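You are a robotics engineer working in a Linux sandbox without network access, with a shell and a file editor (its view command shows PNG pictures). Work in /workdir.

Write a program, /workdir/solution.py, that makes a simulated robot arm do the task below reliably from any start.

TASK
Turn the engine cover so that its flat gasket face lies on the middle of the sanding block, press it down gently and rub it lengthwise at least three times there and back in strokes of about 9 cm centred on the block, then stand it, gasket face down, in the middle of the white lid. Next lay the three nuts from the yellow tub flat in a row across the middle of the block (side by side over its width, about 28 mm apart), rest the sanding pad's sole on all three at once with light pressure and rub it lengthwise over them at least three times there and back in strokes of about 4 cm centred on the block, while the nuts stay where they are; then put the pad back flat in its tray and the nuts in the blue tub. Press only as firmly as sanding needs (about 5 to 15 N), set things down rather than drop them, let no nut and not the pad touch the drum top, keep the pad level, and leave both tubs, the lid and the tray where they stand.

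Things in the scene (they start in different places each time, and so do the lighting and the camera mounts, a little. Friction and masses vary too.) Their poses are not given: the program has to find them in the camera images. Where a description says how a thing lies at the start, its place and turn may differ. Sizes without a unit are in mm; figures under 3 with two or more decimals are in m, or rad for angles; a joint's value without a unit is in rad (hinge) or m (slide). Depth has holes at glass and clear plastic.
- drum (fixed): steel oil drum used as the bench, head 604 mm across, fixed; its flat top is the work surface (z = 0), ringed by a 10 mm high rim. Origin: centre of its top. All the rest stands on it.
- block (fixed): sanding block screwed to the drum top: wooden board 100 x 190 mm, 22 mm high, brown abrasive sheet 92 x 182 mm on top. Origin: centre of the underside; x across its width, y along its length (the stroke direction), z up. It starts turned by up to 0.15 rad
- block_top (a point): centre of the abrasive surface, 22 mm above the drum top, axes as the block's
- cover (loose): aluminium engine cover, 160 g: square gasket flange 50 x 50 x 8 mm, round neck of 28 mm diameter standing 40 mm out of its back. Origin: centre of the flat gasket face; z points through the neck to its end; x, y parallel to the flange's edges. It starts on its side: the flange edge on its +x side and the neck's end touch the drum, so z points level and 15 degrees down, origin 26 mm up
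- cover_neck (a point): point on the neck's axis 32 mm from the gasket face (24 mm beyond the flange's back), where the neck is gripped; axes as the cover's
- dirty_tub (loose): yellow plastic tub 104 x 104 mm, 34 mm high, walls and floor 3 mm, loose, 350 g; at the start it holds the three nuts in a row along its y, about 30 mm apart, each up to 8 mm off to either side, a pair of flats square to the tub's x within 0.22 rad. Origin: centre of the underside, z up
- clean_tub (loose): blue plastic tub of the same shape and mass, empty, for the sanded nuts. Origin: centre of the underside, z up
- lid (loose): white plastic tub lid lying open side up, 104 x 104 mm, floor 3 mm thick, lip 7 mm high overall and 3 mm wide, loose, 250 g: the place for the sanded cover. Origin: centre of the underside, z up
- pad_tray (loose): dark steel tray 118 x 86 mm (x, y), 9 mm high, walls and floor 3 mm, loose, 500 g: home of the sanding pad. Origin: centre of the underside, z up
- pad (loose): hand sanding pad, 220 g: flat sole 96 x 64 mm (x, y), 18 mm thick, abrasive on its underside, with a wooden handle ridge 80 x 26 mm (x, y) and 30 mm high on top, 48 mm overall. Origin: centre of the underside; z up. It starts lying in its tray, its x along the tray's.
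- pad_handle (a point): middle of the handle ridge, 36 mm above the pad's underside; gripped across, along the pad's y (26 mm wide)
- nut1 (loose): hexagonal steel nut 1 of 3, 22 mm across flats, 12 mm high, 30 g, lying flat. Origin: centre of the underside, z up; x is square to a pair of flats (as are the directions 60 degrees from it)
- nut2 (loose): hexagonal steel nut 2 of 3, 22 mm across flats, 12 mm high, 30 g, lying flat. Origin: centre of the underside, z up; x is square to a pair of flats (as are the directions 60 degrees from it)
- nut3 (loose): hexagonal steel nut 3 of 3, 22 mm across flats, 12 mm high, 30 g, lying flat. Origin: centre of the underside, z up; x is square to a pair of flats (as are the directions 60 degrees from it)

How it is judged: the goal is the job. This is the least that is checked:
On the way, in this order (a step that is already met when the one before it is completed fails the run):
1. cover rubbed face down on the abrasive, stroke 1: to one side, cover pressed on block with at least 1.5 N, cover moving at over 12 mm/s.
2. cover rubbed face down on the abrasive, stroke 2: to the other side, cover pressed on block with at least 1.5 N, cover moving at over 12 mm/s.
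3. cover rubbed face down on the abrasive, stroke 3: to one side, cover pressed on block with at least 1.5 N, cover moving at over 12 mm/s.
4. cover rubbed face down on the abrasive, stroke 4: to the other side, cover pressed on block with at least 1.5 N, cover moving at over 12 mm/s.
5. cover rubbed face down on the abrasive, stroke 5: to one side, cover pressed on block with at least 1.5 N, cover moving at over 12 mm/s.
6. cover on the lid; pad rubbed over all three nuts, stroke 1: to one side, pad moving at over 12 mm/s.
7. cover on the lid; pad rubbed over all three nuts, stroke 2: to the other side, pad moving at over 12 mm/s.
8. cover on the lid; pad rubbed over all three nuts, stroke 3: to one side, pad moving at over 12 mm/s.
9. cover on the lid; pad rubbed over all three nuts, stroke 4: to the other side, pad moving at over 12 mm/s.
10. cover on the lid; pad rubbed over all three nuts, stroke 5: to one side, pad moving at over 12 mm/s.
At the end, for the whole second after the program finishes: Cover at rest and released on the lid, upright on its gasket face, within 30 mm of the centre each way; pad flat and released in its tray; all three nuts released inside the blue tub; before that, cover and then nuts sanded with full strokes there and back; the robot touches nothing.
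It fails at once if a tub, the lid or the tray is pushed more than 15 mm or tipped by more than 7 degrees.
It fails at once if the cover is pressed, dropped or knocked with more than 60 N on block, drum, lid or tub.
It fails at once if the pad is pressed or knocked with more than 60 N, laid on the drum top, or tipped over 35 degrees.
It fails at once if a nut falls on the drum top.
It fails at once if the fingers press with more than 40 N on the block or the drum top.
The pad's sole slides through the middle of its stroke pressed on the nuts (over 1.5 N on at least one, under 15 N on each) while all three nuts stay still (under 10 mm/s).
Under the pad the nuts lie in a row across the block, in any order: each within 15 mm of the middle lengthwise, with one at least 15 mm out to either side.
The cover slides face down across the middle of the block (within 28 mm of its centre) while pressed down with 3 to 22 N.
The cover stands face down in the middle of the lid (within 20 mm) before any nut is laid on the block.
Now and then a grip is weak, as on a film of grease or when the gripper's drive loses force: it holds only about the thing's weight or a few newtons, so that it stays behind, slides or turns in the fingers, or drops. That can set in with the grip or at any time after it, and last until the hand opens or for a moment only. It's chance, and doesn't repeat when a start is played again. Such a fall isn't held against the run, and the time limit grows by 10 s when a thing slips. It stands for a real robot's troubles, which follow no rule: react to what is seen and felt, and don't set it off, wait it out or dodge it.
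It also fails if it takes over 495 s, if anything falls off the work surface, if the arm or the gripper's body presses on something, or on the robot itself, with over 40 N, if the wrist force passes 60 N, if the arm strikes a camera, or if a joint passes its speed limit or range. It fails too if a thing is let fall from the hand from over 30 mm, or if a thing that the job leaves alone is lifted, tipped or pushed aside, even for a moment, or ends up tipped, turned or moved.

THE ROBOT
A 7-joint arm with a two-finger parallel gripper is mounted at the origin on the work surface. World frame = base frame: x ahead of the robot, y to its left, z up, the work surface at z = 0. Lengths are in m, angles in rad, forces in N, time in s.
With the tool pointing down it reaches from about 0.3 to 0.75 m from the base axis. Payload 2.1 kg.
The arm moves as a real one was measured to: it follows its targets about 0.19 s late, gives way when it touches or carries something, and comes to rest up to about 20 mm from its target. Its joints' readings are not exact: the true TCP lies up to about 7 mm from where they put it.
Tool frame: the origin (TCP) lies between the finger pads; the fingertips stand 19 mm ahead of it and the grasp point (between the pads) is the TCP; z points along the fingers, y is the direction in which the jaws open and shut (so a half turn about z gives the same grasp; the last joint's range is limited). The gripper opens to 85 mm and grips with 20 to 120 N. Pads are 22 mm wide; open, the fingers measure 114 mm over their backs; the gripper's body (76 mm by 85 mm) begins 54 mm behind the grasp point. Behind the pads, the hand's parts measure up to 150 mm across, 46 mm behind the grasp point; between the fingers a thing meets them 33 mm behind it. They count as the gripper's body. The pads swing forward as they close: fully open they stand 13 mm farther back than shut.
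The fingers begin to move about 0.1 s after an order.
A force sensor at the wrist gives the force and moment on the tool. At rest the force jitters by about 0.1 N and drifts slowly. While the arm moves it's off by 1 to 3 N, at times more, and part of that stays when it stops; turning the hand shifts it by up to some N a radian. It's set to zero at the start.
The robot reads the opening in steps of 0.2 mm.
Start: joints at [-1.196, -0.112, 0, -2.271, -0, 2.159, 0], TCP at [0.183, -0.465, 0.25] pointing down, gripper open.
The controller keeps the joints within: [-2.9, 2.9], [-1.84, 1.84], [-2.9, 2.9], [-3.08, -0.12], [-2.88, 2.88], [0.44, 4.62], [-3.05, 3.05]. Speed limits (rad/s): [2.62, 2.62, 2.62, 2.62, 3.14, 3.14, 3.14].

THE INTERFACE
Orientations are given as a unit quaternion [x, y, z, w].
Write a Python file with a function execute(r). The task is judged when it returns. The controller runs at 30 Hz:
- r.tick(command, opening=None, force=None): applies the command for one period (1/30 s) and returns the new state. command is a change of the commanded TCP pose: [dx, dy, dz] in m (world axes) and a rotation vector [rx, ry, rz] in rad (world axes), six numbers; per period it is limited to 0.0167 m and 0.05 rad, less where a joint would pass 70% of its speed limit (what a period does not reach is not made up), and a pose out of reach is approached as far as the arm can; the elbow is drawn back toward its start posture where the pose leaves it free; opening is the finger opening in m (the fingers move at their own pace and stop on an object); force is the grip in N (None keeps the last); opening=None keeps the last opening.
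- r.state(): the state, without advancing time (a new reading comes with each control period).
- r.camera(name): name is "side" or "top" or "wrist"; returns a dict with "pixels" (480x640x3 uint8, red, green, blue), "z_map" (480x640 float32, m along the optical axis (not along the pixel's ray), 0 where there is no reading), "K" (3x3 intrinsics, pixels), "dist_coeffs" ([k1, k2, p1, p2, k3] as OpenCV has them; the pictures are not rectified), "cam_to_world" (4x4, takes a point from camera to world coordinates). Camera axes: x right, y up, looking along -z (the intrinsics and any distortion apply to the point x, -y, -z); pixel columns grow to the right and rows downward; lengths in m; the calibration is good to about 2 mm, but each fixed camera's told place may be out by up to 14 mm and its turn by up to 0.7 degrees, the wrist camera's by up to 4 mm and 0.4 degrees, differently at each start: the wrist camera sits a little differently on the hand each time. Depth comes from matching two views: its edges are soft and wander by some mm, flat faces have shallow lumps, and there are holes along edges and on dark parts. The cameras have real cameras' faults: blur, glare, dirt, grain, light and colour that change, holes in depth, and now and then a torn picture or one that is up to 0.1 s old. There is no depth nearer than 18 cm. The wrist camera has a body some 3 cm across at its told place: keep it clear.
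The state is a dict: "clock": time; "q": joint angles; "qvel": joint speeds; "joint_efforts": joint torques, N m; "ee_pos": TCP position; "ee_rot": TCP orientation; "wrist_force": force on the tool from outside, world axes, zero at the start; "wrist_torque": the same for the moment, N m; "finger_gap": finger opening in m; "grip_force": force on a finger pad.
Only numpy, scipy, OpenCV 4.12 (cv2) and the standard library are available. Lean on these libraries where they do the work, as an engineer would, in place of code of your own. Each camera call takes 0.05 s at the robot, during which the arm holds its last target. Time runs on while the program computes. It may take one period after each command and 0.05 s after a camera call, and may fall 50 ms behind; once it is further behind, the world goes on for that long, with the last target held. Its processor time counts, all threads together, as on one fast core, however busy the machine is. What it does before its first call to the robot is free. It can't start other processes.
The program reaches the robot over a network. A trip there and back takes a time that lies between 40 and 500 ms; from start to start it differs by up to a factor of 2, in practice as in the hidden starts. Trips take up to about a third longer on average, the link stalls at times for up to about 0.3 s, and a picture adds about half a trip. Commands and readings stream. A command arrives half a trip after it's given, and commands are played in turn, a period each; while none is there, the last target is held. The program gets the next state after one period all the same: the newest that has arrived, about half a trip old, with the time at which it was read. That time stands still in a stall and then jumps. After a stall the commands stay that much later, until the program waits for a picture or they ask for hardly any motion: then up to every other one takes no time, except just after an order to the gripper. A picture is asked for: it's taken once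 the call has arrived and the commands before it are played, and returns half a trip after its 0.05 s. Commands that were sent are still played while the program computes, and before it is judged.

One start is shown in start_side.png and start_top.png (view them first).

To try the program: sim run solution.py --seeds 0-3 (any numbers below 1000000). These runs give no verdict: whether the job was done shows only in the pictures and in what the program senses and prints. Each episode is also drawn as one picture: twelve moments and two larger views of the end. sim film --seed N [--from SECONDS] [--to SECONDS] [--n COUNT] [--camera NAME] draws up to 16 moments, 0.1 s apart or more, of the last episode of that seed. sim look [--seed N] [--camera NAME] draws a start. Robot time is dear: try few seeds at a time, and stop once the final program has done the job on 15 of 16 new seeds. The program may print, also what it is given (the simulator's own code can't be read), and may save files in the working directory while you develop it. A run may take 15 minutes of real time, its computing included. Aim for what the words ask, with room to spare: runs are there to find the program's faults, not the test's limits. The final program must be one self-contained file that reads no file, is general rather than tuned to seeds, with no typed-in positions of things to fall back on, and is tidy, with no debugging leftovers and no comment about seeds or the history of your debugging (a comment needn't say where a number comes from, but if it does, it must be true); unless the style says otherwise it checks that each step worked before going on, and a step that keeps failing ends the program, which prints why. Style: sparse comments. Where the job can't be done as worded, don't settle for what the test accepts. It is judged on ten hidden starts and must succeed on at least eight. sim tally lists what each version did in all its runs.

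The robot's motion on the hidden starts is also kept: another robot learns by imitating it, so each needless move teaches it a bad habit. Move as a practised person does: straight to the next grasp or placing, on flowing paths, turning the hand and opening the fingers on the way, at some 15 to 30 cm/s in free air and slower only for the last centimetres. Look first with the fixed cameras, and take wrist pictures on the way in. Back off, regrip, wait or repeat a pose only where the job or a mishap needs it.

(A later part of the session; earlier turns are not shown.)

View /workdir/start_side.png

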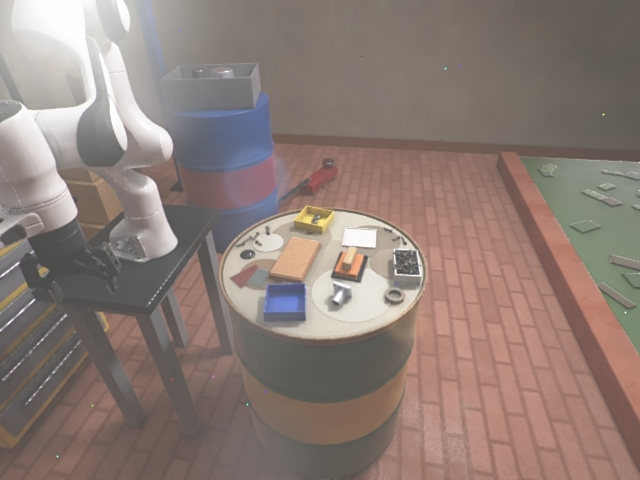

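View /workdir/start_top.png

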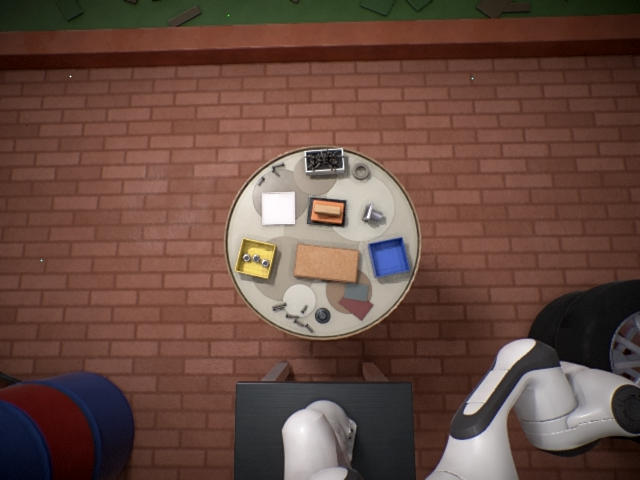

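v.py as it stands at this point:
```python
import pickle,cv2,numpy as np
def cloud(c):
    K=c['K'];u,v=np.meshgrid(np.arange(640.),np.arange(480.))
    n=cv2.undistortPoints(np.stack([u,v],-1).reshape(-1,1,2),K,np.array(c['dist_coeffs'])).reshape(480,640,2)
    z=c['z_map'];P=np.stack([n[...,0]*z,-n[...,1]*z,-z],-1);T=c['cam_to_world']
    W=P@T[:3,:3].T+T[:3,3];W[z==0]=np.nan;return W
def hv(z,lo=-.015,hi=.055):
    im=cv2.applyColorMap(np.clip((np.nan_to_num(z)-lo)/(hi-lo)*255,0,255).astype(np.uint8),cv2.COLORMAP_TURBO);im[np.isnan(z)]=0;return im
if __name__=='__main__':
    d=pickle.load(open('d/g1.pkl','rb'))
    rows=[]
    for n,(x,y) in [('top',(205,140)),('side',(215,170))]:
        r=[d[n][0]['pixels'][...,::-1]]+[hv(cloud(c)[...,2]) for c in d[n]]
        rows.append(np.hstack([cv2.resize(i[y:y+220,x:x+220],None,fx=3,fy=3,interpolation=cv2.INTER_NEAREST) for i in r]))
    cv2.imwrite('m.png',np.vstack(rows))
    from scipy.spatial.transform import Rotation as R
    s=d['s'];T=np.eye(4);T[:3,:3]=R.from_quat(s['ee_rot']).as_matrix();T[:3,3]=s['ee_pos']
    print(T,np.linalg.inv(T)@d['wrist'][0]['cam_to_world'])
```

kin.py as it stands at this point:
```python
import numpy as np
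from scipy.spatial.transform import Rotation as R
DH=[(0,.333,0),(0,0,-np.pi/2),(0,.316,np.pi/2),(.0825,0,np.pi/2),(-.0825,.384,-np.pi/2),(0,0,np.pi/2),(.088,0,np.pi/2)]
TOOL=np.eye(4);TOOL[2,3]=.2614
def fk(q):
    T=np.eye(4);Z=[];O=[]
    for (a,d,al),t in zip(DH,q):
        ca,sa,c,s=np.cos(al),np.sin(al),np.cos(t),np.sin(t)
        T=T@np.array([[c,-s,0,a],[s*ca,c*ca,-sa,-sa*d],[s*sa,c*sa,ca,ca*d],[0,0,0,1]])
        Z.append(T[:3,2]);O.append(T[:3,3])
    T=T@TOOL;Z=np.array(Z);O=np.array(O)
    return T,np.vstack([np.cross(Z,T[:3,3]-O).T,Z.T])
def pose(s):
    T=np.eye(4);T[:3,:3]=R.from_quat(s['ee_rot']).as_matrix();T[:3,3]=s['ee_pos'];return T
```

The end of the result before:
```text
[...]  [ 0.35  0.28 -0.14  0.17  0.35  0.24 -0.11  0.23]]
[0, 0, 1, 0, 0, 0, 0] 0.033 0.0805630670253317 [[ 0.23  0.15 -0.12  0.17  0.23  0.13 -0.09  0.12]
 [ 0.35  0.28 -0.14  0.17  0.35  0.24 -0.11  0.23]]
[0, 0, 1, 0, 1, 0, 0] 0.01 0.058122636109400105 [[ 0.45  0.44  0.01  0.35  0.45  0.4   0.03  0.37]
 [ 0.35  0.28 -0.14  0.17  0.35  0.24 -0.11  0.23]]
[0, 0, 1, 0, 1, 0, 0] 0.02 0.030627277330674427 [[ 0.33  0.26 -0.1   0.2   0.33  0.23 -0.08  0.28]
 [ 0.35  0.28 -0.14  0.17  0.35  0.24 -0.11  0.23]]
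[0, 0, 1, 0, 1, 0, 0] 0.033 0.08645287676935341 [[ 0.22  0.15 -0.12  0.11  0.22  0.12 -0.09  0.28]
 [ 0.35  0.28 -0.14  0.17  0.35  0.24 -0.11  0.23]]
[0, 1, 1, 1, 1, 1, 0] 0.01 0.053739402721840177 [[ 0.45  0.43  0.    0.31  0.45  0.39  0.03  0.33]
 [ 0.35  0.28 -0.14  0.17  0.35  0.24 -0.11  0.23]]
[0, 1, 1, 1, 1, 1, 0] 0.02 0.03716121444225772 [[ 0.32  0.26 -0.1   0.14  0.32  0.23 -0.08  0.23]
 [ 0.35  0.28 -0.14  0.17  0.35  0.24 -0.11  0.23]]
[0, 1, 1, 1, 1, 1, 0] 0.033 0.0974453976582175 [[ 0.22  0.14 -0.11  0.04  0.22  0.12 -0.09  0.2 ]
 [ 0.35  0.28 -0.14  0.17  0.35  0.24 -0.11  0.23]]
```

```bash
cd /workdir; cat > p7.py <<'E'
from v import *
from kin import *
np.set_printoptions(precision=1,suppress=True,linewidth=200)
X=np.linalg.inv(pose(pickle.load(open('d/g1.pkl','rb'))['s']))@pickle.load(open('d/g1.pkl','rb'))['wrist'][0]['cam_to_world']
def tip(g): return .019-.057*(1-np.sqrt(1-((g/2-.006)/.057)**2))
def proj(P,c,off=np.zeros(3)):
    p=(P-X[:3,3]-off)@X[:3,:3]*[1,-1,-1]
    return cv2.projectPoints(p,np.zeros(3),np.zeros(3),c['K'],np.array(c['dist_coeffs']))[0][:,0]
def meas(c,g,off):
    hole=cv2.medianBlur((c['z_map']<.17).astype(np.uint8),5).astype(np.float32);out=[];pts=[]
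    z=tip(g)
    for sg in (1,-1):
        for ax,P in ((0,[[x,sg*g/2,z] for x in np.linspace(-.005,.008,8)]),(1,[[-.011,sg*(g/2+y),z] for y in np.linspace(.002,.005,4)])):
            uv=proj(np.array(P),c,off);t=np.arange(-14,14.1);d=np.array([-sg,0] if ax==0 else [0,1])
            S=(uv[:,None]+t[:,None]*d).astype(np.float32);v=cv2.remap(hole,S[...,0],S[...,1],cv2.INTER_LINEAR)
            e=14.5-(np.cumprod(v[:,::-1]>.5,1).sum(1) if 0 else v.sum(1))
            out.append(np.median(e)*d[ax]+uv[:,ax].mean());pts.append((ax,np.array(P)))
    return np.array(out),pts
from scipy.optimize import least_squares
ims=[]
for n in 'ex1 e2_8065 e2_5114 e2_6259 e2_9913 e2_1896 e2_7081'.split():
    d=pickle.load(open(f'd/{n}.pkl','rb'));print(n);row=[]
    for k,c in enumerate(d[1]):
        g=c['s']['finger_gap']
        if g<.02: continue
        off=np.zeros(3)
        for it in range(3):
            m,pts=meas(c,g,off)
            f=lambda o:np.array([proj(P,c,o)[:,ax].mean() for ax,P in pts])-m
            off=least_squares(lambda o:np.r_[f(o),o*200],off,x_scale=.001).x
        print('  ',round(g*1e3),f(np.zeros(3)),off*1e3)
        if k in(0,1,2):
            im=c['pixels'][...,::-1].copy();im=cv2.resize(im[280:370,120:420],None,fx=2,fy=2)
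            h=cv2.resize(cv2.medianBlur((c['z_map']<.17).astype(np.uint8)*255,5)[280:370,120:420],None,fx=2,fy=2);im[cv2.Canny(h,100,200)>0]=(0,255,0)
            for ax,P in pts:
                for u in proj(P,c,off):cv2.circle(im,tuple(((u-[120,280])*2+.5).round().astype(int)),1,(0,0,255),-1)
            row.append(im)
    ims.append(np.hstack(row))
cv2.imwrite('m.png',np.vstack(ims))
E
python3 p7.py
```

View /workdir/m.png

```text
ex1
   85 [ 3.6 -2.4  6.7 -2.7] [-1.9 -2.3 -1.5]
   85 [ 3.3 -4.2  7.5 -2.7] [-2.6 -2.5 -2. ]
   85 [ 4.3 -3.9  6.1 -2.5] [-1.7 -2.2 -0.6]
   85 [ 4.3 -4.2  6.  -3.7] [-1.9 -2.2 -0.4]
   50 [ 4.7 -4.3  6.1 -3.1] [-2.1 -2.5 -0.9]
   40 [ 4.  -4.3  8.7 -3.3] [-4.4 -3.6 -5. ]
e2_8065
   85 [-5.3 -2.6 -3.7 -2.2] [-1.4  1.6 -0.7]
   40 [-4.6 -2.  -4.1 -3.1] [-1.4  1.7 -0.4]
   40 [-3.  -1.  -3.1 -2.3] [-0.6  1.3  0.3]
   55 [-7.   5.6 -4.2 -1.6] [-0.7  1.9 -3. ]
e2_5114
   85 [-2.2  1.8  2.5  1.3] [-1.  -0.5 -3. ]
   40 [-1.1  0.5  3.9 -0.3] [-3.2 -1.6 -6.1]
   40 [ 0.5  1.1  3.  -2.3] [-1.8 -1.2 -3. ]
   55 [-2.7  2.4  4.   1.2] [-2.8 -1.3 -6.7]
e2_6259
   85 [-2.   0.4  4.  -0.7] [-2.1 -1.  -3.5]
   40 [ 0.6 -0.5  5.  -3.5] [-3.6 -2.  -5. ]
   40 [ 0.5 -0.6  3.6 -3.8] [-2.8 -1.5 -3.5]
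   55 [-1.8  1.4  5.5  3.8] [-2.8 -2.  -7.4]
e2_9913
   85 [-8.7  0.8 -4.8  2.2] [-0.8  2.2 -2.5]
   40 [-7.  -1.2 -4.4 -1.1] [-2.1  1.9 -3.1]
   40 [-5.9  0.5 -4.  -1.3] [-1.5  1.7 -2.4]
   55 [-8.4  1.1 -1.6 -0.1] [-3.4  1.  -6.8]
e2_1896
   85 [-0.5 -1.7  6.5 -1.1] [-2.9 -1.9 -3.9]
   40 [ 0.9 -2.5  8.  -2.3] [-5.6 -3.4 -8.4]
   40 [ 2.3 -4.5  8.  -4. ] [-5.4 -3.4 -6.3]
   55 [-0.9 -0.3  9.5 -1.8] [-5.8 -3.5 -9.9]
e2_7081
   85 [-11.2  -3.7  -2.1  -5.8] [-4.9  1.7 -4.9]
   40 [-6.8 -3.3 -2.5 -5. ] [-4.4  1.1 -4.7]
   40 [-8.8 -4.  -1.4 -5. ] [-6.7  0.7 -8.6]
   55 [-12.   -3.6  -0.6  -4.3] [ -7.7   0.9 -10.8]
```

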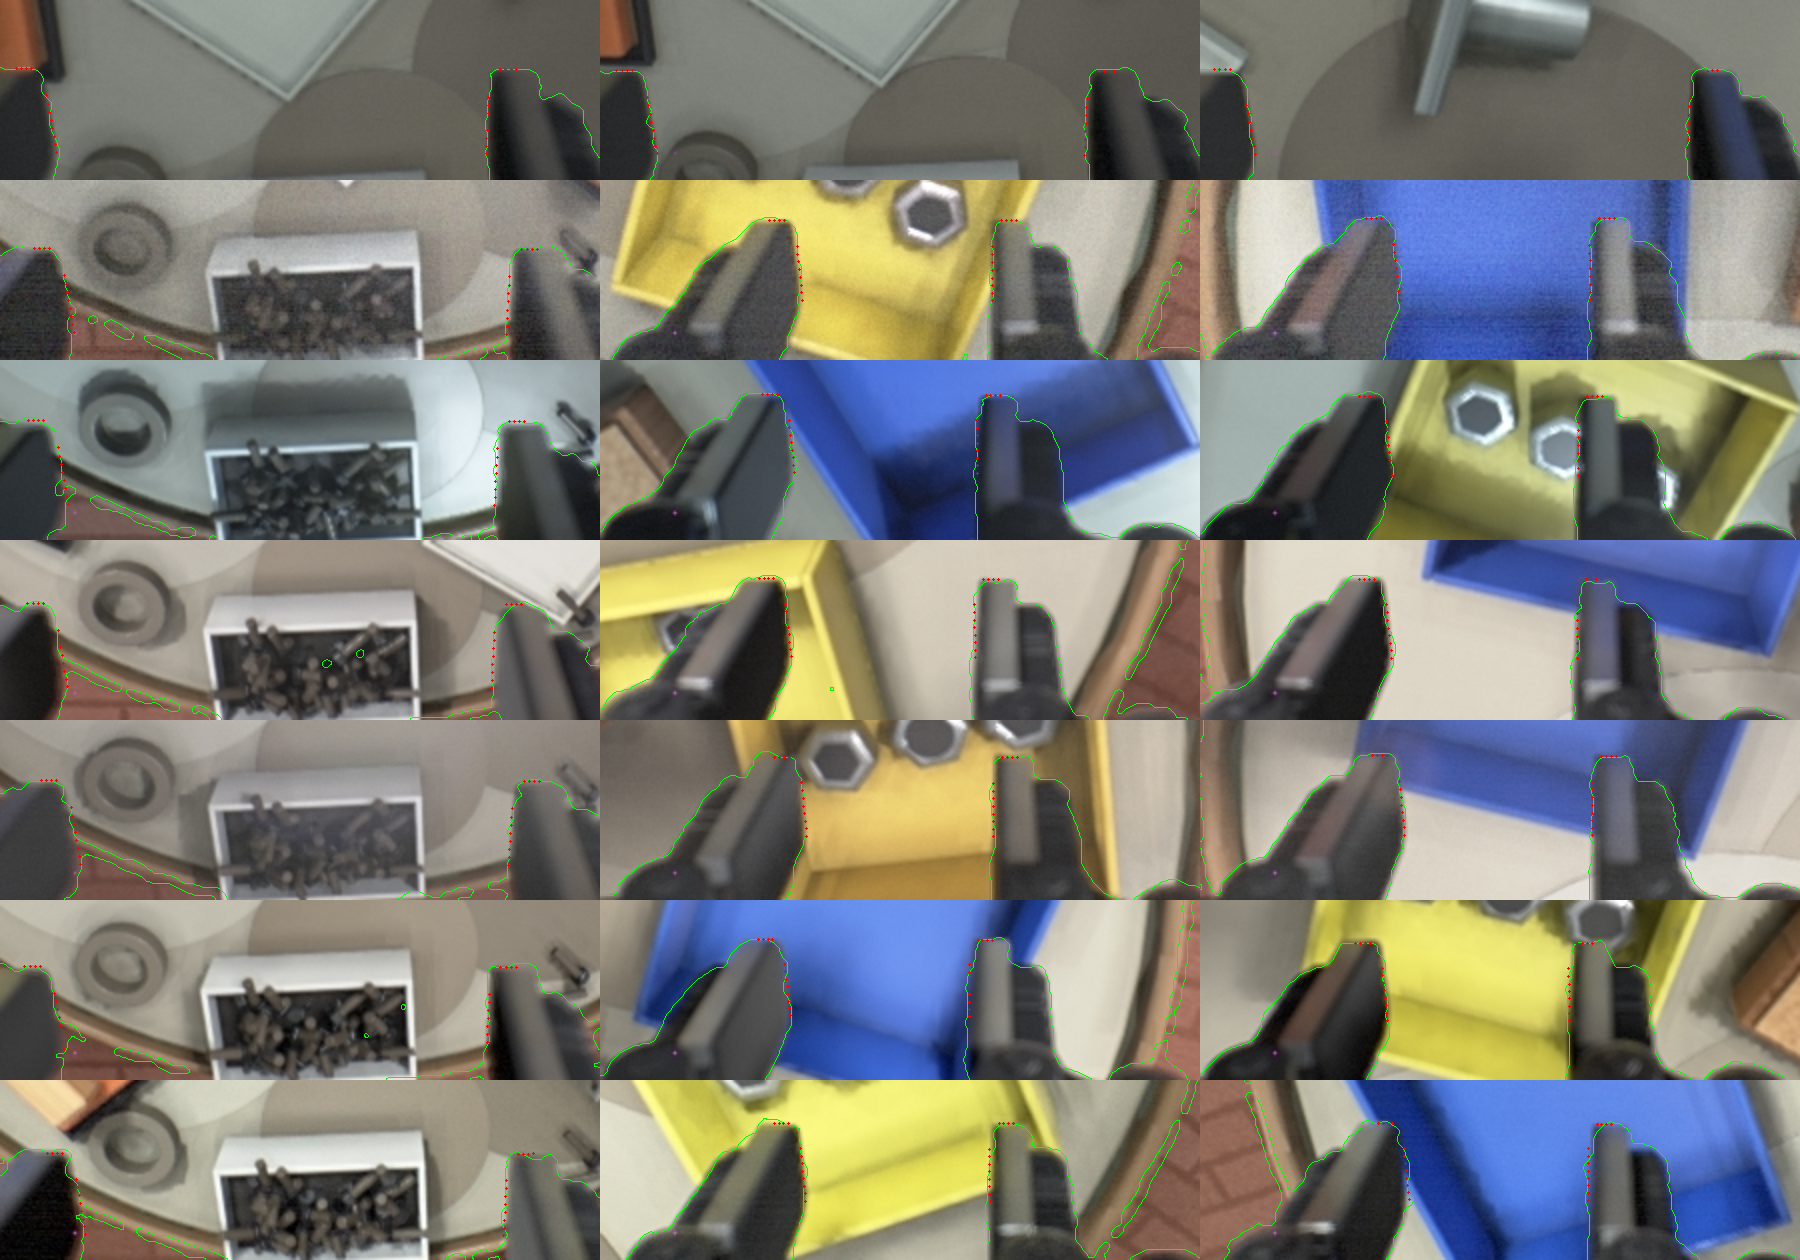

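```bash
cd /workdir; cat > solution.py <<'E'
"""Sand an engine cover on a block, then three nuts under a hand pad.

A hand pose is [x, y, z, yaw, pitch, lx, ly]: jaws level, a positive pitch raises the wrist
camera, and (lx, ly) is the small turn that makes the arm's vertical the drum's.
"""
from collections import deque
from dataclasses import dataclass, replace

import cv2
import numpy as np
from scipy.optimize import least_squares
from scipy.spatial.transform import Rotation

cv2.setNumThreads(1)

RATE = 30
FAST, SLOW, CREEP, TURN_RATE = 0.25, 0.045, 0.009, 1.1
PRESS = 9.0
UP = np.array([0.0, 0.0, 1.0])

DRUM_RADIUS, BLOCK_TOP, FLOOR, NUT_HEIGHT, FINGERTIP = 0.302, 0.022, 0.003, 0.012, 0.019
NUT_PITCH = 0.0295
LYING = -np.arctan2(11, 40)


class Failure(Exception):
    """The job can't go on."""


class Mishap(Exception):
    """A step went wrong and may be tried again."""


def wrap(angle, period=2 * np.pi):
    return (angle + period / 2) % period - period / 2


def heading(yaw):
    return np.array([np.cos(yaw), np.sin(yaw), 0.0])


def apart(a, b):
    return np.linalg.norm(np.asarray(a)[..., :2] - np.asarray(b)[..., :2], axis=-1)


def moved(pose, shift):
    pose = np.array(pose)
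    pose[..., :3] += shift
    return pose


def raised(pose, z):
    pose = np.array(pose)
    pose[..., 2] = np.maximum(pose[..., 2], z)
    return pose


def turn_of(pose):
    angles = np.stack([pose[..., 3], pose[..., 4], np.full_like(pose[..., 3], np.pi)], -1)
    level = np.concatenate([pose[..., 5:7], np.zeros_like(pose[..., :1])], -1)
    return Rotation.from_rotvec(level) * Rotation.from_euler("ZYX", angles)


def twist(pos, turn, to_pos, to_turn):
    return np.concatenate([to_pos - pos, (to_turn * turn.inv()).as_rotvec()], -1)


@dataclass
class Spot:
    """Where a thing was seen, in the frame that the arm's readings have near that place."""
    pos: np.ndarray
    yaw: float
    level: np.ndarray
    score: float = 0.0
    elevation: float = np.pi / 2

    def at(self, x=0.0, y=0.0, z=0.0):
        return self.pos + x * heading(self.yaw) + y * heading(self.yaw + np.pi / 2) + z * UP

    def local(self, point):
        return Rotation.from_rotvec(-self.yaw * UP).apply(point - self.pos)

    def axis(self):
        return np.cos(self.elevation) * heading(self.yaw) + np.sin(self.elevation) * UP

    def hand(self, point, yaw, pitch=0.0):
        return np.r_[point, yaw, pitch, self.level]


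# ---------------------------------------------------------------- arm

LINKS = [(0, 0.333, 0), (0, 0, -1), (0, 0.316, 1), (0.0825, 0, 1), (-0.0825, 0.384, -1),
         (0, 0, 1), (0.088, 0, 1)]
TOOL_LENGTH = 0.2614
Q_START = np.array([-1.196, -0.112, 0, -2.271, 0, 2.159, 0])
Q_MIN = np.array([-2.9, -1.84, -2.9, -3.08, -2.88, 0.44, -3.05])
Q_MAX = np.array([2.9, 1.84, 2.9, -0.12, 2.88, 4.62, 3.05])
Q_SPEED = np.array([2.62, 2.62, 2.62, 2.62, 3.14, 3.14, 3.14])
POSTURE_PULL = 0.02 * np.array([0, 0, 1, 0, 1, 0, 0])
JOINT_FRICTION = np.array([0.7, 1.15, 0.67, 0.97, 0.72, 0.86, 0.46])
JOINT_STIFFNESS = np.diag([60.0, 42, 65, 32, 35, 24, 10])
TOOL_STIFFNESS = np.diag([330.0, 330, 330, 14, 14, 14])


def kinematics(q):
    """TCP position, orientation, Jacobian and wrist centre for joints of shape (..., 7)."""
    x, y, z = (np.broadcast_to(e, q.shape[:-1] + (3,)) for e in np.eye(3))
    pos, axes, origins = np.zeros(3), [], []
    for i, (a, d, quarter) in enumerate(LINKS):
        if quarter:
            y, z = quarter * z, -quarter * y
        pos = pos + a * x + d * z
        c, s = np.cos(q[..., i, None]), np.sin(q[..., i, None])
        x, y = c * x + s * y, c * y - s * x
        axes.append(z)
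        origins.append(pos)
    pos = pos + TOOL_LENGTH * z
    axes = np.stack(axes, -1)
    jac = np.concatenate([np.cross(axes, pos[..., None] - np.stack(origins, -1), axis=-2), axes], -2)
    return pos, Rotation.from_matrix(np.stack([x, y, z], -1)), jac, origins[5]


def joint_step(q, jac, error, periods=1):
    """The controller's joint move for a pose error, with its pull toward the start posture."""
    pull = periods * POSTURE_PULL * (Q_START - q)
    rest = error[..., None] - jac @ pull[..., None]
    jac_t = np.swapaxes(jac, -1, -2)
    return pull + (jac_t @ np.linalg.solve(jac @ jac_t + 1e-4 * np.eye(6), rest))[..., 0]


def blend(start, legs):
    """One pose per period through legs of (pose, speed), with the corners rounded."""
    knots, times = [start], [0.0]
    for pose, speed in legs:
        step = pose - knots[-1]
        times.append(times[-1] + max(np.linalg.norm(step[:3]) / speed,
                                     np.linalg.norm(step[3:]) / TURN_RATE, 1e-3))
        knots.append(pose)
    window = np.hanning(21)[1:-1]
    ticks = np.arange(2 - len(window), times[-1] * RATE + len(window)) / RATE
    return np.stack([np.convolve(np.interp(ticks, times, column), window / window.sum(), "valid")
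                     for column in np.transpose(knots)], -1)


class Arm:
    """Follows hand poses, making up for joint friction, and feels for contact and slips."""

    def __init__(self, robot):
        self.robot = robot
        self.state = robot.state()
        self.q = Q_START.copy()
        self.sent = kinematics(self.q)[:2]
        self.pose = np.r_[self.sent[0], self.sent[1].as_euler("ZYX")[0], 0, 0, 0]
        self.friction, self.trim = np.zeros(7), np.zeros(7)
        self.history = deque([self.pose] * 60, 60)
        self.lifts = deque([0.0], 40)
        self.lag = 15.0
        self.behind = 0.0
        self.order = (None, None)
        self.holding = False
        self.touching = False

    @property
    def gap(self):
        return self.state["finger_gap"]

    @property
    def delay(self):
        return int(round(self.lag))

    def measured(self):
        level = Rotation.from_rotvec(np.r_[self.pose[5:], 0])
        yaw, pitch, _ = (level.inv() * Rotation.from_quat(self.state["ee_rot"])).as_euler("ZYX")
        return np.r_[self.state["ee_pos"], self.pose[3] + wrap(yaw - self.pose[3]), pitch, self.pose[5:]]

    def error_from(self, pose):
        return twist(self.state["ee_pos"], Rotation.from_quat(self.state["ee_rot"]), pose[:3], turn_of(pose))

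    def lift_force(self):
        return self.state["wrist_force"][2] - np.median(self.lifts)

    def step(self, pose, push=np.zeros(3)):
        """Command one period; returns the share of the joint speed limits that it used."""
        pos, turn, jac, _ = kinematics(self.q)
        goal = turn_of(pose)
        dq = joint_step(self.q, jac, twist(pos, turn, pose[:3], goal))
        self.q = self.q + dq
        self.friction = np.clip(self.friction + np.clip(dq / 0.0015, -0.4, 0.4), -1, 1)
        self.stiffness = JOINT_STIFFNESS + jac.T @ TOOL_STIFFNESS @ jac
        self.jac = jac
        torque = JOINT_FRICTION * self.friction + self.trim + jac[:3].T @ push
        lead = jac @ np.linalg.solve(self.stiffness, torque)
        command = twist(*self.sent, pose[:3] + lead[:3], Rotation.from_rotvec(lead[3:]) * goal)
        command /= max(1, np.linalg.norm(command[:3]) / 0.016, np.linalg.norm(command[3:]) / 0.048)
        self.sent = self.sent[0] + command[:3], Rotation.from_rotvec(command[3:]) * self.sent[1]
        self.pose = pose
        self.history.appendleft(pose)
        before, self.state = self.state, self.robot.tick(command, *self.order)
        if self.state["clock"] > before["clock"]:
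            self.correct(np.abs(dq) > 1.5e-4)
        if self.holding and self.gap < 0.006:
            self.holding = self.touching = False
            raise Mishap("it slipped out of the fingers")
        return np.max(np.abs(dq) * RATE / Q_SPEED)

    def correct(self, sliding):
        """Compare the late reading with the pose it belongs to: learn the lag, trim the error."""
        self.lifts.append(self.state["wrist_force"][2])
        past = np.array(self.history)
        steps = np.diff(past, axis=0) * RATE
        speed = np.maximum(np.linalg.norm(steps[:, :3], axis=1), 0.25 * np.linalg.norm(steps[:, 3:], axis=1))
        distance = np.linalg.norm(past[:, :3] - self.state["ee_pos"], axis=1)
        nearest = np.argmin(distance[:42])
        if np.linalg.norm(steps[nearest, :3]) > 0.12 and not self.touching:
            self.lag += 0.08 * (nearest - self.lag)
        first, last = max(self.delay - 3, 0), self.delay + 5
        error = self.error_from(past[first + np.argmin(distance[first:last])])
        self.behind = -error[2]
        if speed[first:last].max() < 0.07 and not self.touching and self.lift_force() < 2:
            error *= min(1, 0.008 / (np.linalg.norm(error[:3]) + 1e-9))
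            self.absorb(error * 0.7 / (self.lag + 4), sliding)

    def absorb(self, offset, sliding=False):
        """Shift the command; stuck joints take it within their friction first."""
        torque = self.stiffness @ np.linalg.pinv(self.jac, 0.02) @ offset
        friction = np.clip(self.friction + np.where(sliding, 0, torque / JOINT_FRICTION), -1, 1)
        self.trim += torque - (friction - self.friction) * JOINT_FRICTION
        self.trim = np.clip(self.trim, -2.5 * JOINT_FRICTION, 2.5 * JOINT_FRICTION)
        self.friction = friction

    def restart_at(self, pose):
        self.pose = pose
        self.q = np.array(self.state["q"])
        for _ in range(2):
            pos, turn, jac, _ = kinematics(self.q)
            self.q = self.q + joint_step(self.q, jac, twist(pos, turn, pose[:3], turn_of(pose)), 0)
        self.history.extend([pose] * 60)

    def hold(self, periods):
        for _ in range(periods):
            self.step(self.pose)

    def move(self, *legs, until=None):
        """Follow the legs; returns True if `until` cut the move short."""
        path = blend(self.pose, legs)
        index, pace = 0.0, 1.0
        while index < len(path) - 1:
            index = min(index + pace, len(path) - 1)
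            i = min(int(index), len(path) - 2)
            share = self.step(path[i] + (index - i) * (path[i + 1] - path[i]))
            pace = np.clip(pace * (0.5 / max(share, 0.4)) ** 0.5, 0.15, 1)
            if until and until():
                return True
        return False

    def picture(self):
        self.hold(5)
        shot = self.robot.camera("wrist")
        self.state = self.robot.state()
        pose = self.measured()
        self.absorb(twist(pose[:3], turn_of(pose), self.pose[:3], turn_of(self.pose)))
        self.restart_at(pose)
        return shot

    def blocked(self, force):
        return self.lift_force() > force and self.behind > 0.001

    def ease_off(self):
        self.touching = True
        self.restart_at(np.r_[self.pose[:2], self.state["ee_pos"][2], self.pose[3:]])

    def open(self, width):
        self.order = (width, None)
        self.holding = False

    def grasp(self, legs, width, force):
        """Go in along the legs and close on a thing of this width; returns the hand's pose."""
        if self.move(*legs, until=lambda: self.blocked(6)):
            self.ease_off()
            if self.pose[2] > legs[-1][0][2] + 0.004:
                raise Mishap("the fingers met something on the way in")
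        self.hold(3)
        opening, self.order = self.gap, (0.0, force)
        self.hold(max(self.delay - 3, 0))
        self.touching = True
        gaps = deque(maxlen=4)
        for _ in range(45):
            self.hold(1)
            gaps.append((self.state["clock"], self.gap))
            times, widths = np.transpose(gaps)
            if np.ptp(times) > 0.07 and np.ptp(widths) < 0.0005 and self.gap < opening - 0.002:
                break
        if abs(self.gap - width) > 0.0045:
            self.release(opening)
            raise Mishap(f"the fingers closed to {self.gap * 1000:.0f} mm")
        self.holding = True
        return self.measured()

    def lift(self, *legs, until=None):
        self.touching = False
        return self.move(*legs, until=until)

    def land(self, legs, goal):
        """Carry along the legs and lower on to `goal` until it bears; returns how early it did."""
        legs = legs + [(moved(goal, 0.028 * UP), FAST), (moved(goal, 0.003 * UP), SLOW),
                       (moved(goal, -0.016 * UP), CREEP)]
        if not self.lift(*legs, until=lambda: apart(self.state["ee_pos"], goal) < 0.015
                         and self.state["ee_pos"][2] < goal[2] + 0.035 and self.blocked(2.5)):
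            self.hold(self.delay)
        self.ease_off()
        return self.pose[2] - goal[2]

    def release(self, width):
        self.touching = True
        self.hold(2)
        self.open(width)
        self.hold(9)
        self.touching = False

    def rub(self, centre, along, reach, periods):
        """Press and stroke three times there and back; returns whether the strokes were full."""
        unloaded = np.median(self.lifts)
        start, width = self.pose, self.gap
        centre = np.r_[centre[:2], start[2:]]
        press, drag = PRESS, 0.6 * PRESS
        for share in np.linspace(0.1, 1, 10):
            self.step(start, -share * press * UP)
        phase = np.linspace(0, 7 * np.pi, 7 * periods)
        fade = np.clip(np.minimum(phase, phase[-1] - phase) / 1.2, 0, 1)
        travel = reach * np.sin(phase) * np.sin(fade * np.pi / 2)
        travel = np.r_[travel, np.zeros(3)]
        slide, ends = 0.0, [0]
        for i, (offset, speed) in enumerate(zip(travel, np.gradient(travel) * RATE)):
            force = self.state["wrist_force"][2] - unloaded
            place = (self.state["ee_pos"] - centre[:3]) @ along
            if i > self.delay - 5:
                press = np.clip(press + 0.4 * (PRESS - force) / (self.lag + 4), 2, 20)
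            if abs(place) > 0.8 * reach and force > 2.5 and np.sign(place) != ends[-1]:
                ends.append(np.sign(place))
            slide = np.clip(slide + np.clip(speed / 0.05, -0.4, 0.4), -1, 1)
            pose = centre + (start - centre) * max(0, 1 - i / periods)
            self.step(moved(pose, (offset + 0.05 * speed) * along), slide * drag * along - press * UP)
        return len(ends) > 6 and abs(self.gap - width) < 0.003


# ---------------------------------------------------------------- vision

def box_distance(points, centre, half):
    d = np.abs(points - centre) - half
    return np.linalg.norm(np.maximum(d, 0), axis=-1) + np.minimum(d.max(-1), 0)


def cover_distance(points):
    radial = np.stack([np.hypot(points[..., 0], points[..., 1]), points[..., 2]], -1)
    return np.minimum(box_distance(points, [0, 0, 0.004], [0.025, 0.025, 0.004]),
                      box_distance(radial, [0, 0.026], [0.014, 0.022]))


@dataclass
class Shape:
    """A height picture at 1 mm per cell, rows along x, and the turn after which it repeats."""
    heights: np.ndarray
    period: float

    def template(self, yaw, cell, blur):
        inside = cv2.dilate(np.float32(self.heights > 0), np.ones((9, 9)))
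        layers = np.dstack([cv2.GaussianBlur(self.heights, (0, 0), blur * 1000),
                            cv2.GaussianBlur(inside, (0, 0), cell * 500)])
        middle, half = len(self.heights) // 2, int(len(self.heights) / 2000 / cell)
        warp = cv2.getRotationMatrix2D((middle, middle), np.degrees(yaw), 0.001 / cell)
        warp[:, 2] += half - middle
        return cv2.warpAffine(layers, warp, (2 * half + 1,) * 2)


def stacked(period, *slabs):
    half = int(max(np.hypot(x, y) for x, y, _ in slabs) / 2) + 6
    u, v = np.abs(np.mgrid[-half:half + 1, -half:half + 1])
    heights = np.zeros(u.shape, np.float32)
    for x, y, z in slabs:
        share = np.clip(x / 2 + 0.5 - u, 0, 1) * np.clip(y / 2 + 0.5 - v, 0, 1)
        heights += share * (z / 1000 - heights)
    return Shape(heights, period)


def hexagon():
    u, v = np.mgrid[-18:19, -18:19]
    radius = np.max([u * np.cos(a) + v * np.sin(a) for a in np.arange(6) * np.pi / 3], 0)
    return Shape(np.float32(NUT_HEIGHT * np.clip(11.5 - radius, 0, 1)), np.pi / 3)


def lying_cover():
    grid = np.moveaxis(np.mgrid[-44:45, -44:45, 0:54], 0, -1) / 1000
    local = Rotation.from_rotvec([0, np.pi / 2 - LYING, 0]).inv().apply(grid.reshape(-1, 3) - LYING_ORIGIN)
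    solid = cover_distance(local).reshape(grid.shape[:3]) < 0
    return Shape(np.float32((solid * grid[..., 2]).max(-1)), 2 * np.pi)


LYING_ORIGIN = np.array([-0.02, 0, 0.0262])
BLOCK = stacked(np.pi, (100, 190, 22))
TUB = stacked(np.pi / 2, (104, 104, 34), (96, 96, 3))
TUB_OUTLINE = stacked(np.pi / 2, (104, 104, 34))
LID = stacked(np.pi / 2, (104, 104, 6), (98, 98, 3))
PAD = stacked(np.pi, (96, 64, 18), (80, 26, 48))
COVER_LYING = lying_cover()
COVER_UPRIGHT = stacked(np.pi / 2, (50, 50, 8), (25, 25, 48))
NUT = hexagon()


class View:
    """A picture as points, levelled on the drum top, with heights above it."""
    rays = {}

    def __init__(self, shot, pivot=None):
        key = np.asarray(shot["K"]).tobytes()
        if key not in self.rays:
            flat, _ = cv2.initInverseRectificationMap(np.array(shot["K"]), np.array(shot["dist_coeffs"]),
                                                      None, np.eye(3), (640, 480), cv2.CV_32FC2)
            self.rays[key] = np.dstack([flat[..., 0], -flat[..., 1], -np.ones((480, 640), np.float32)])
        depth = cv2.medianBlur(np.float32(shot["z_map"]), 3)
        points = cv2.transform(self.rays[key] * depth[..., None], np.array(shot["cam_to_world"])[:3])
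        # Soft depth edges trail points through the air along the line of sight.
        steep = cv2.morphologyEx(depth, cv2.MORPH_GRADIENT, np.ones((3, 3))) > 0.025 * depth
        keep = (depth > 0) & ~steep & (np.abs(points[..., 2] - 0.03) < 0.08)
        self.points, self.colours = points[keep], shot["pixels"][keep]
        self.fixed = pivot is None
        self.blur = 0.005 if self.fixed else 0.001
        if len(self.points) < 5000:
            raise Mishap("the picture has too little depth")
        if self.fixed:
            pivot = self.drum = self.find_drum()
            keep = apart(self.points, pivot) < DRUM_RADIUS
            self.points, self.colours = self.points[keep], self.colours[keep]
        self.level_on_drum(pivot)

    def find_drum(self):
        heights, valid, corner = self.grid(np.array([0.55, 0, 0]), 0.7, 0.006)
        top = cv2.morphologyEx(np.uint8(valid), cv2.MORPH_CLOSE, np.ones((3, 3)))
        filled = np.zeros_like(top)
        cv2.drawContours(filled, cv2.findContours(top, cv2.RETR_EXTERNAL, cv2.CHAIN_APPROX_NONE)[0], -1, 1, -1)
        room = cv2.distanceTransform(np.pad(filled, 1), cv2.DIST_L2, 5)[1:-1, 1:-1] * 0.006
        if room.max() < 0.7 * DRUM_RADIUS:
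            raise Mishap("the drum is not in the picture")
        return np.r_[corner + 0.006 * np.array(np.unravel_index(room.argmax(), room.shape)), 0]

    def level_on_drum(self, pivot):
        sample = np.float64(self.points[::max(1, len(self.points) // 5000)])
        terms, z = np.c_[sample[:, :2] - pivot[:2], np.ones(len(sample))], sample[:, 2]
        near = z < np.percentile(z[z > -0.025], 20) + 0.008
        for band in (0.008, 0.005, 0.003, 0.002, 0.0015, 0.001, 0.001):
            plane = np.linalg.lstsq(terms[near], z[near], rcond=None)[0]
            near = np.abs(terms @ plane - z) < max(band, self.blur)
        self.level, self.floor = np.array([plane[1], -plane[0]]), plane[2]
        if np.linalg.norm(self.level) > 0.05 or abs(self.floor) > 0.025:
            raise Mishap("the drum top is not level in the picture")
        turn = Rotation.from_rotvec(np.r_[self.level, 0]).as_matrix()
        self.points = (self.points - np.float32(pivot)) @ np.float32(turn) + np.float32(pivot - self.floor * UP)
        if self.fixed:
            self.level, self.floor = np.zeros(2), 0.0

    def grid(self, centre, radius, cell, values=None):
        """The highest value in each cell of a square about `centre`."""
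        half = int(radius / cell)
        corner, size = centre[:2] - half * cell, 2 * half + 1
        i, j = (np.rint((self.points[:, k] - np.float32(corner[k])) / cell).astype(np.int32) for k in (0, 1))
        inside = (i >= 0) & (i < size) & (j >= 0) & (j < size)
        top = np.full(size * size, -1, np.float32)
        np.maximum.at(top, (i * size + j)[inside], (self.points[:, 2] if values is None else values)[inside])
        top = top.reshape(size, size)
        return np.where(top > -1, top, 0), top > -1, corner

    def match(self, shape, centre, radius, cell, yaws, base=0.0, values=None, avoid=(), count=1):
        """The best places for a shape standing at height `base`; a perfect one scores 1."""
        half = int(len(shape.heights) / 2000 / cell) * cell
        seen, valid, corner = self.grid(centre, radius + half + cell, cell, values)
        tall = shape.heights.max()
        seen = np.where(seen - base > 1.2 * tall + 0.004, -0.5 * tall, np.maximum(seen - base, 0)) * valid
        layers = np.float32(np.dstack([seen, seen ** 2, valid]))
        scores = []
        for yaw in yaws:
            model, weight = cv2.split(shape.template(yaw, cell, max(self.blur, cell / 3)))
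            kernel = np.dstack([4 * model, -2 * weight, -model ** 2]) / np.sum(model ** 2)
            scores.append(cv2.matchTemplate(layers, kernel, cv2.TM_CCORR))
        scores = np.array(scores)
        best = scores.max(0)
        places = np.moveaxis(np.indices(best.shape), 0, -1) * cell + corner + half
        for point, distance in avoid:
            best[apart(places, point) < distance] = -9
        spots = []
        for _ in range(count):
            i, j = np.unravel_index(best.argmax(), best.shape)
            pos = np.r_[places[i, j], base + self.floor]
            spots.append(Spot(pos, yaws[scores[:, i, j].argmax()], self.level, best[i, j]))
            best[apart(places, pos) < 0.019] = -9
        return spots

    def find(self, shape, centre, radius, bases=(0.0,), **options):
        step = min(0.26, 16 / len(shape.heights))
        yaws = np.arange(0, shape.period, step)
        rough = max((self.match(shape, centre, radius, 0.004, yaws, base, **options)[0] for base in bases),
                    key=lambda spot: spot.score)
        cell = 0.004 if self.fixed else 0.0015
        fine = self.match(shape, rough.pos, 0.006, cell, rough.yaw + step * np.linspace(-0.8, 0.8, 9),
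                          rough.pos[2] - self.floor, **options)[0]
        return replace(fine, score=max(rough.score, fine.score))

    def tint(self, colour):
        red, green, blue = np.float32(self.colours.T)
        excess = blue - red if colour == "blue" else np.minimum(red, green) - blue
        return np.clip((excess - np.median(excess) - 15) / 25, 0, 1)

    def find_tub(self, colour, centre, radius, avoid=()):
        if self.fixed:
            return self.find(TUB_OUTLINE, centre, radius, values=0.034 * self.tint(colour), avoid=avoid)
        return self.find(TUB, centre, radius, avoid=avoid)

    def top_height(self, spot, radius):
        z = self.points[apart(self.points, spot.pos) < radius, 2]
        return np.median(z) + self.floor if len(z) > 10 else np.nan

    def find_nuts(self, centre, radius):
        """The nuts that lie flat within `radius`."""
        nuts = []
        for base in (0.002, BLOCK_TOP):
            band = np.float32(np.abs(self.points[:, 2] - base - NUT_HEIGHT - 0.0005) < 0.005)
            options = dict(values=np.where(self.points[:, 2] > base + 0.018, np.float32(1e-6), NUT_HEIGHT * band))
            for rough in self.match(NUT, centre, radius, 0.002, [0, np.pi / 6], count=4, **options):
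                if rough.score > 0.25:
                    nut = self.match(NUT, rough.pos, 0.003, 0.001, np.radians(np.arange(0, 60, 2.5)), **options)[0]
                    nut.pos[2] = self.top_height(nut, 0.008) - NUT_HEIGHT
                    if max(nut.score, rough.score) > 0.55 and np.isfinite(nut.pos[2]):
                        nuts.append(nut)
        return nuts

    def fit_cover(self, guess, roll=0.0):
        """Fit the cover's surface to the points about a guess; the score is the share that fits."""
        middle = guess.pos + 0.018 * guess.axis() - self.floor * UP
        base = middle[2] - (0.018 if guess.elevation > 1 else 0.0215)
        near = self.points[apart(self.points, middle) < 0.045]
        near = np.float64(near[near[:, 2] > base + 0.006])
        if len(near) < 40:
            return replace(guess, score=0.0)
        near = near[::max(1, len(near) // 700)]
        start = Rotation.from_euler("ZYZ", [guess.yaw, np.pi / 2 - guess.elevation, roll])

        def misfit(x):
            turn = Rotation.from_rotvec(x[3:] * 30) * start
            return cover_distance((near - middle - x[:3]) @ turn.as_matrix() + 0.018 * UP)

        x = np.zeros(6)
        for scale in (0.004, 0.001):
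            x = least_squares(misfit, x, loss="cauchy", f_scale=scale, x_scale=0.003, max_nfev=15).x
        off = np.abs(misfit(x))
        axis = (Rotation.from_rotvec(x[3:] * 30) * start).apply(UP)
        elevation = np.arcsin(axis[2])
        for resting in (LYING, np.pi / 2):
            if abs(elevation - resting) < 0.12:
                elevation = resting
        cover = Spot(middle, np.arctan2(axis[1], axis[0]), self.level,
                     np.sum(off < 0.002) / max(np.sum(off < 0.012), 0.5 * len(off)), elevation)
        cover.pos = middle + x[:3] + self.floor * UP - 0.018 * cover.axis()
        return cover

    def find_cover(self, centre, radius, avoid=(), shapes=(COVER_LYING, COVER_UPRIGHT)):
        found = []
        for shape in shapes:
            spot = self.find(shape, centre, radius, (0.0,) if self.fixed else (0.001, BLOCK_TOP), avoid=avoid)
            if shape is COVER_LYING:
                spot = replace(spot, pos=spot.at(*LYING_ORIGIN), elevation=LYING)
            if self.fixed:
                return spot
            if spot.score > -0.2:
                fit = self.fit_cover(spot)
                found.append(replace(fit, score=fit.score + 0.3 * min(spot.score - 0.5, 0)))
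        return max(found, key=lambda cover: cover.score, default=replace(spot, score=0.0))


# ---------------------------------------------------------------- planning

def hand_outline():
    """Points on the hand in the tool frame, each with the clearance it needs."""
    rows = [(0.011, (0.014,), FINGERTIP, -0.003), (0.011, (0.03, 0.037), 0.015, -0.003),
            (0.014, (0.02, 0.044), -0.005, 0.002), (0.018, (0.03, 0.05, 0.07), -0.046, 0.006)]
    rows += [(0.038, (0, 0.02, 0.04), z, 0.008) for z in (-0.054, -0.08, -0.11, -0.14)]
    rows += [(0.07, (0, 0.04), -0.19, 0.008)]
    points = {(sx * x, sy * y, z, margin) for x, ys, z, margin in rows for y in ys
              for sx in (-1, 1) for sy in (-1, 1)}
    points |= {(-0.085 + x, -0.0235 + y, -0.123 + z, 0.014)
               for x in (-0.015, 0.015) for y in (-0.018, 0.018) for z in (-0.015, 0.015)}
    return np.array(sorted(points))


HAND = hand_outline()


class Terrain:
    """Heights of all that stands on the drum, but for the cover."""
    CELL = 0.004

    def __init__(self, drum, views, solids):
        self.heights = 0
        for view, cover, noise in views:
            heights, _, self.corner = view.grid(drum, 0.5, self.CELL)
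            places = np.moveaxis(np.indices(heights.shape), 0, -1) * self.CELL + self.corner
            own = apart(places, cover.pos + 0.016 * cover.axis()) < 0.04 + noise
            self.heights = np.maximum(self.heights, np.where((heights > noise) & ~own, heights, 0))
        self.heights[np.abs(apart(places, drum) - DRUM_RADIUS) < 0.008] = 0.01
        for spot, x, y, z in solids:
            local = np.abs(spot.local(np.c_[places.reshape(-1, 2), np.zeros(heights.size)]))
            inside = ((local[:, 0] < x / 2) & (local[:, 1] < y / 2)).reshape(heights.shape)
            self.heights[inside] = np.maximum(self.heights[inside], z)
        self.heights = cv2.dilate(np.float32(self.heights), cv2.getStructuringElement(cv2.MORPH_ELLIPSE, (5, 5)))

    def clearance(self, points):
        cells = np.clip(np.rint((points[..., :2] - self.corner) / self.CELL).astype(int), 0, len(self.heights) - 1)
        return points[..., 2] - self.heights[cells[..., 0], cells[..., 1]]

    def rehearse(self, q, routes):
        """Run routes (n, knots, 7) on the arm model: their cost, and the joints at the end."""
        q = np.broadcast_to(q, (len(routes), 7))
        travel, worst = np.zeros(len(routes)), np.zeros(len(routes))
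        pos, turn, jac, wrist = kinematics(q)
        for start, end in zip(routes.swapaxes(0, 1), routes.swapaxes(0, 1)[1:]):
            steps = int(max(np.abs(end - start)[:, :3].max() / 0.03, np.abs(end - start)[:, 3:].max() / 0.2)) + 1
            for share in np.arange(1, steps + 1) / steps:
                pose = start + share * (end - start)
                for periods in (4, 0):
                    dq = np.clip(joint_step(q, jac, twist(pos, turn, pose[:, :3], turn_of(pose)), periods), -0.5, 0.5)
                    q = q + dq
                    travel += np.linalg.norm(dq, axis=1)
                    pos, turn, jac, wrist = kinematics(q)
                hand = pos[:, None] + HAND[:, :3] @ turn.as_matrix().swapaxes(1, 2)
                # Elbow not stretched, and the wrist not folded so far that the camera nears the forearm.
                joints = np.maximum(np.maximum(Q_MIN + 0.2 - q, q - Q_MAX + 0.2).max(1),
                                    np.maximum(q[:, 3] + 0.75, 1.25 - q[:, 5]))
                worst = np.max([worst, (HAND[:, 3] - self.clearance(hand)).max(1), 0.1 * joints,
                                0.09 - self.clearance(wrist), np.linalg.norm(pos - pose[:, :3], axis=1) - 0.003], 0)
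        return travel + 2000 * worst, q


def neck_grip(cover, flip, tilt, near_yaw):
    """Fingertips on the neck of a lying cover, the hand leaning by `tilt` toward the neck's end."""
    yaw = near_yaw + wrap(cover.yaw + np.pi * flip - near_yaw)
    pose = cover.hand(cover.pos + np.interp(tilt, [0, 0.6], [0.035, 0.03]) * cover.axis(), yaw, -tilt if flip else tilt)
    return backed_off(pose, 0.011)


def backed_off(pose, distance):
    return moved(pose, -distance * turn_of(pose).apply(UP))


def viewpoint(grip):
    """A pose on the way in to `grip` from which the wrist camera has depth of the thing."""
    pose = np.array(grip)
    pose[4] = max(grip[4], grip[4] / 2)
    return moved(backed_off(pose, 0.07), 0.03 * UP + 0.015 * heading(grip[3]))


def carried(grip, point, target, yaw, pitch, level):
    """The pose that takes `point` of a thing held at `grip` to `target`."""
    offset = turn_of(np.r_[grip[:5], 0, 0]).inv().apply(point - grip[:3]) * [1, 0, 1]
    return np.r_[target - turn_of(np.r_[target, yaw, pitch, 0, 0]).apply(offset), yaw, pitch, level]


def set_down_pose(grip, cover, block, yaw, stand):
    """The pose that stands the held cover on the block's middle, or lays it there."""
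    if stand:
        sense = np.sign(np.cos(grip[3] - cover.yaw))
        pitch = grip[4] - sense * (np.pi / 2 - cover.elevation)
        return carried(grip, cover.pos, block.at(z=BLOCK_TOP), yaw, pitch, block.level)
    pitch = grip[4] - np.sign(np.cos(grip[3] - cover.yaw)) * (LYING - cover.elevation)
    return carried(grip, cover.pos + 0.02 * cover.axis(), block.at(z=BLOCK_TOP + 0.0209), yaw, pitch, block.level)


def plan_turn(terrain, q, start, cover, block):
    """Choose how to grip the lying cover and put it on the block: (flip, tilt, yaw, end yaw, stand).

    Standing it up takes a leaning hand. Where there is no room or reach for that, it is first
    laid on the block with its neck lengthwise.
    """
    picks, routes = [], []
    for flip in (0, 1):
        for tilt in np.radians([0, 15, 30, 36, 42, 48, 54]):
            for near_yaw in (-np.pi, np.pi):
                grip = neck_grip(cover, flip, tilt, near_yaw)
                if abs(grip[3]) < 3.4:
                    picks.append((flip, tilt, grip))
                    routes.append([start, viewpoint(grip), backed_off(grip, 0.035), grip, raised(grip, 0.11)])
    costs, joints = terrain.rehearse(q, np.array(routes))
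    plans, routes, rows, extra = [], [], [], []
    for row in np.flatnonzero(costs < costs.min() + 16):
        flip, tilt, grip = picks[row]
        options = [(block.yaw + side * np.pi / 2, False) for side in (-1, 1)]
        options += [(yaw, True) for yaw in np.radians(np.arange(-160, 161, 20))]
        for yaw, stand in options:
            end = set_down_pose(grip, cover, block, yaw, stand)
            if abs(end[4]) < 1.25:
                plans.append((flip, tilt, grip[3], yaw, stand))
                routes.append([raised(grip, 0.11), raised(end, 0.11), end, *retreat(end),
                               block.hand(block.at(z=0.135), block.yaw)])
                rows.append(row)
                extra.append(0 if stand else 12)
    more, _ = terrain.rehearse(joints[rows], np.array(routes))
    total = costs[rows] + more + extra
    if total.min() > 60:
        raise Failure("there is no room to grip the cover")
    return plans[total.argmin()]


def retreat(pose):
    clear = moved(backed_off(pose, 0.025), 0.02 * UP)
    return [clear, np.r_[clear[:2], clear[2] + 0.025, pose[3], 0.7 * pose[4], pose[5:]]]


def nut_grip(nut, others, walls, near_yaw):
    """The grip across a pair of flats that leaves the fingers most room: (merit, pose, opening)."""
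    best = None
    for opening in (0.032, 0.038):
        # The finger's outline seen from above, and its thicker knuckle at the height of a wall.
        edge = np.array([(x, side * y, 0) for side in (-1, 1) for x in np.linspace(-0.011, 0.011, 5)
                         for y in (0.011, opening / 2, opening / 2 + 0.008)])
        back = np.array([(x, side * (opening / 2 + 0.0145), 0) for side in (-1, 1) for x in (-0.012, 0.012)])
        for flats in nut.yaw + np.pi / 2 + np.arange(6) * np.pi / 3:
            for skew in (-0.1, 0, 0.1):
                yaw = near_yaw + wrap(flats + skew - near_yaw)
                turn = Rotation.from_rotvec(yaw * UP)
                for shift in (-0.004, -0.002, 0, 0.002, 0.004):
                    centre = nut.pos + shift * heading(yaw)
                    room = [0.008, opening / 2 - 0.011]
                    room += [apart(centre + turn.apply(edge), other.pos).min() - 0.012 for other in others]
                    room += [np.abs(np.abs(tub.local(centre + turn.apply(back))[:, :2]).max() - 0.0505) - 0.0015
                             if apart(nut.pos, tub.pos) > 0.07 and inner is None else
                             0.049 - np.abs(tub.local(centre + turn.apply(back))[:, :2]).max()
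                             for tub, inner in walls]
                    merit = min(room) - 0.4 * abs(shift) - 0.015 * abs(skew) - 0.002 * abs(yaw - near_yaw)
                    if best is None or merit > best[0]:
                        best = merit, nut.hand(centre + (FINGERTIP + 0.003) * UP, yaw), opening
    return best
E
```

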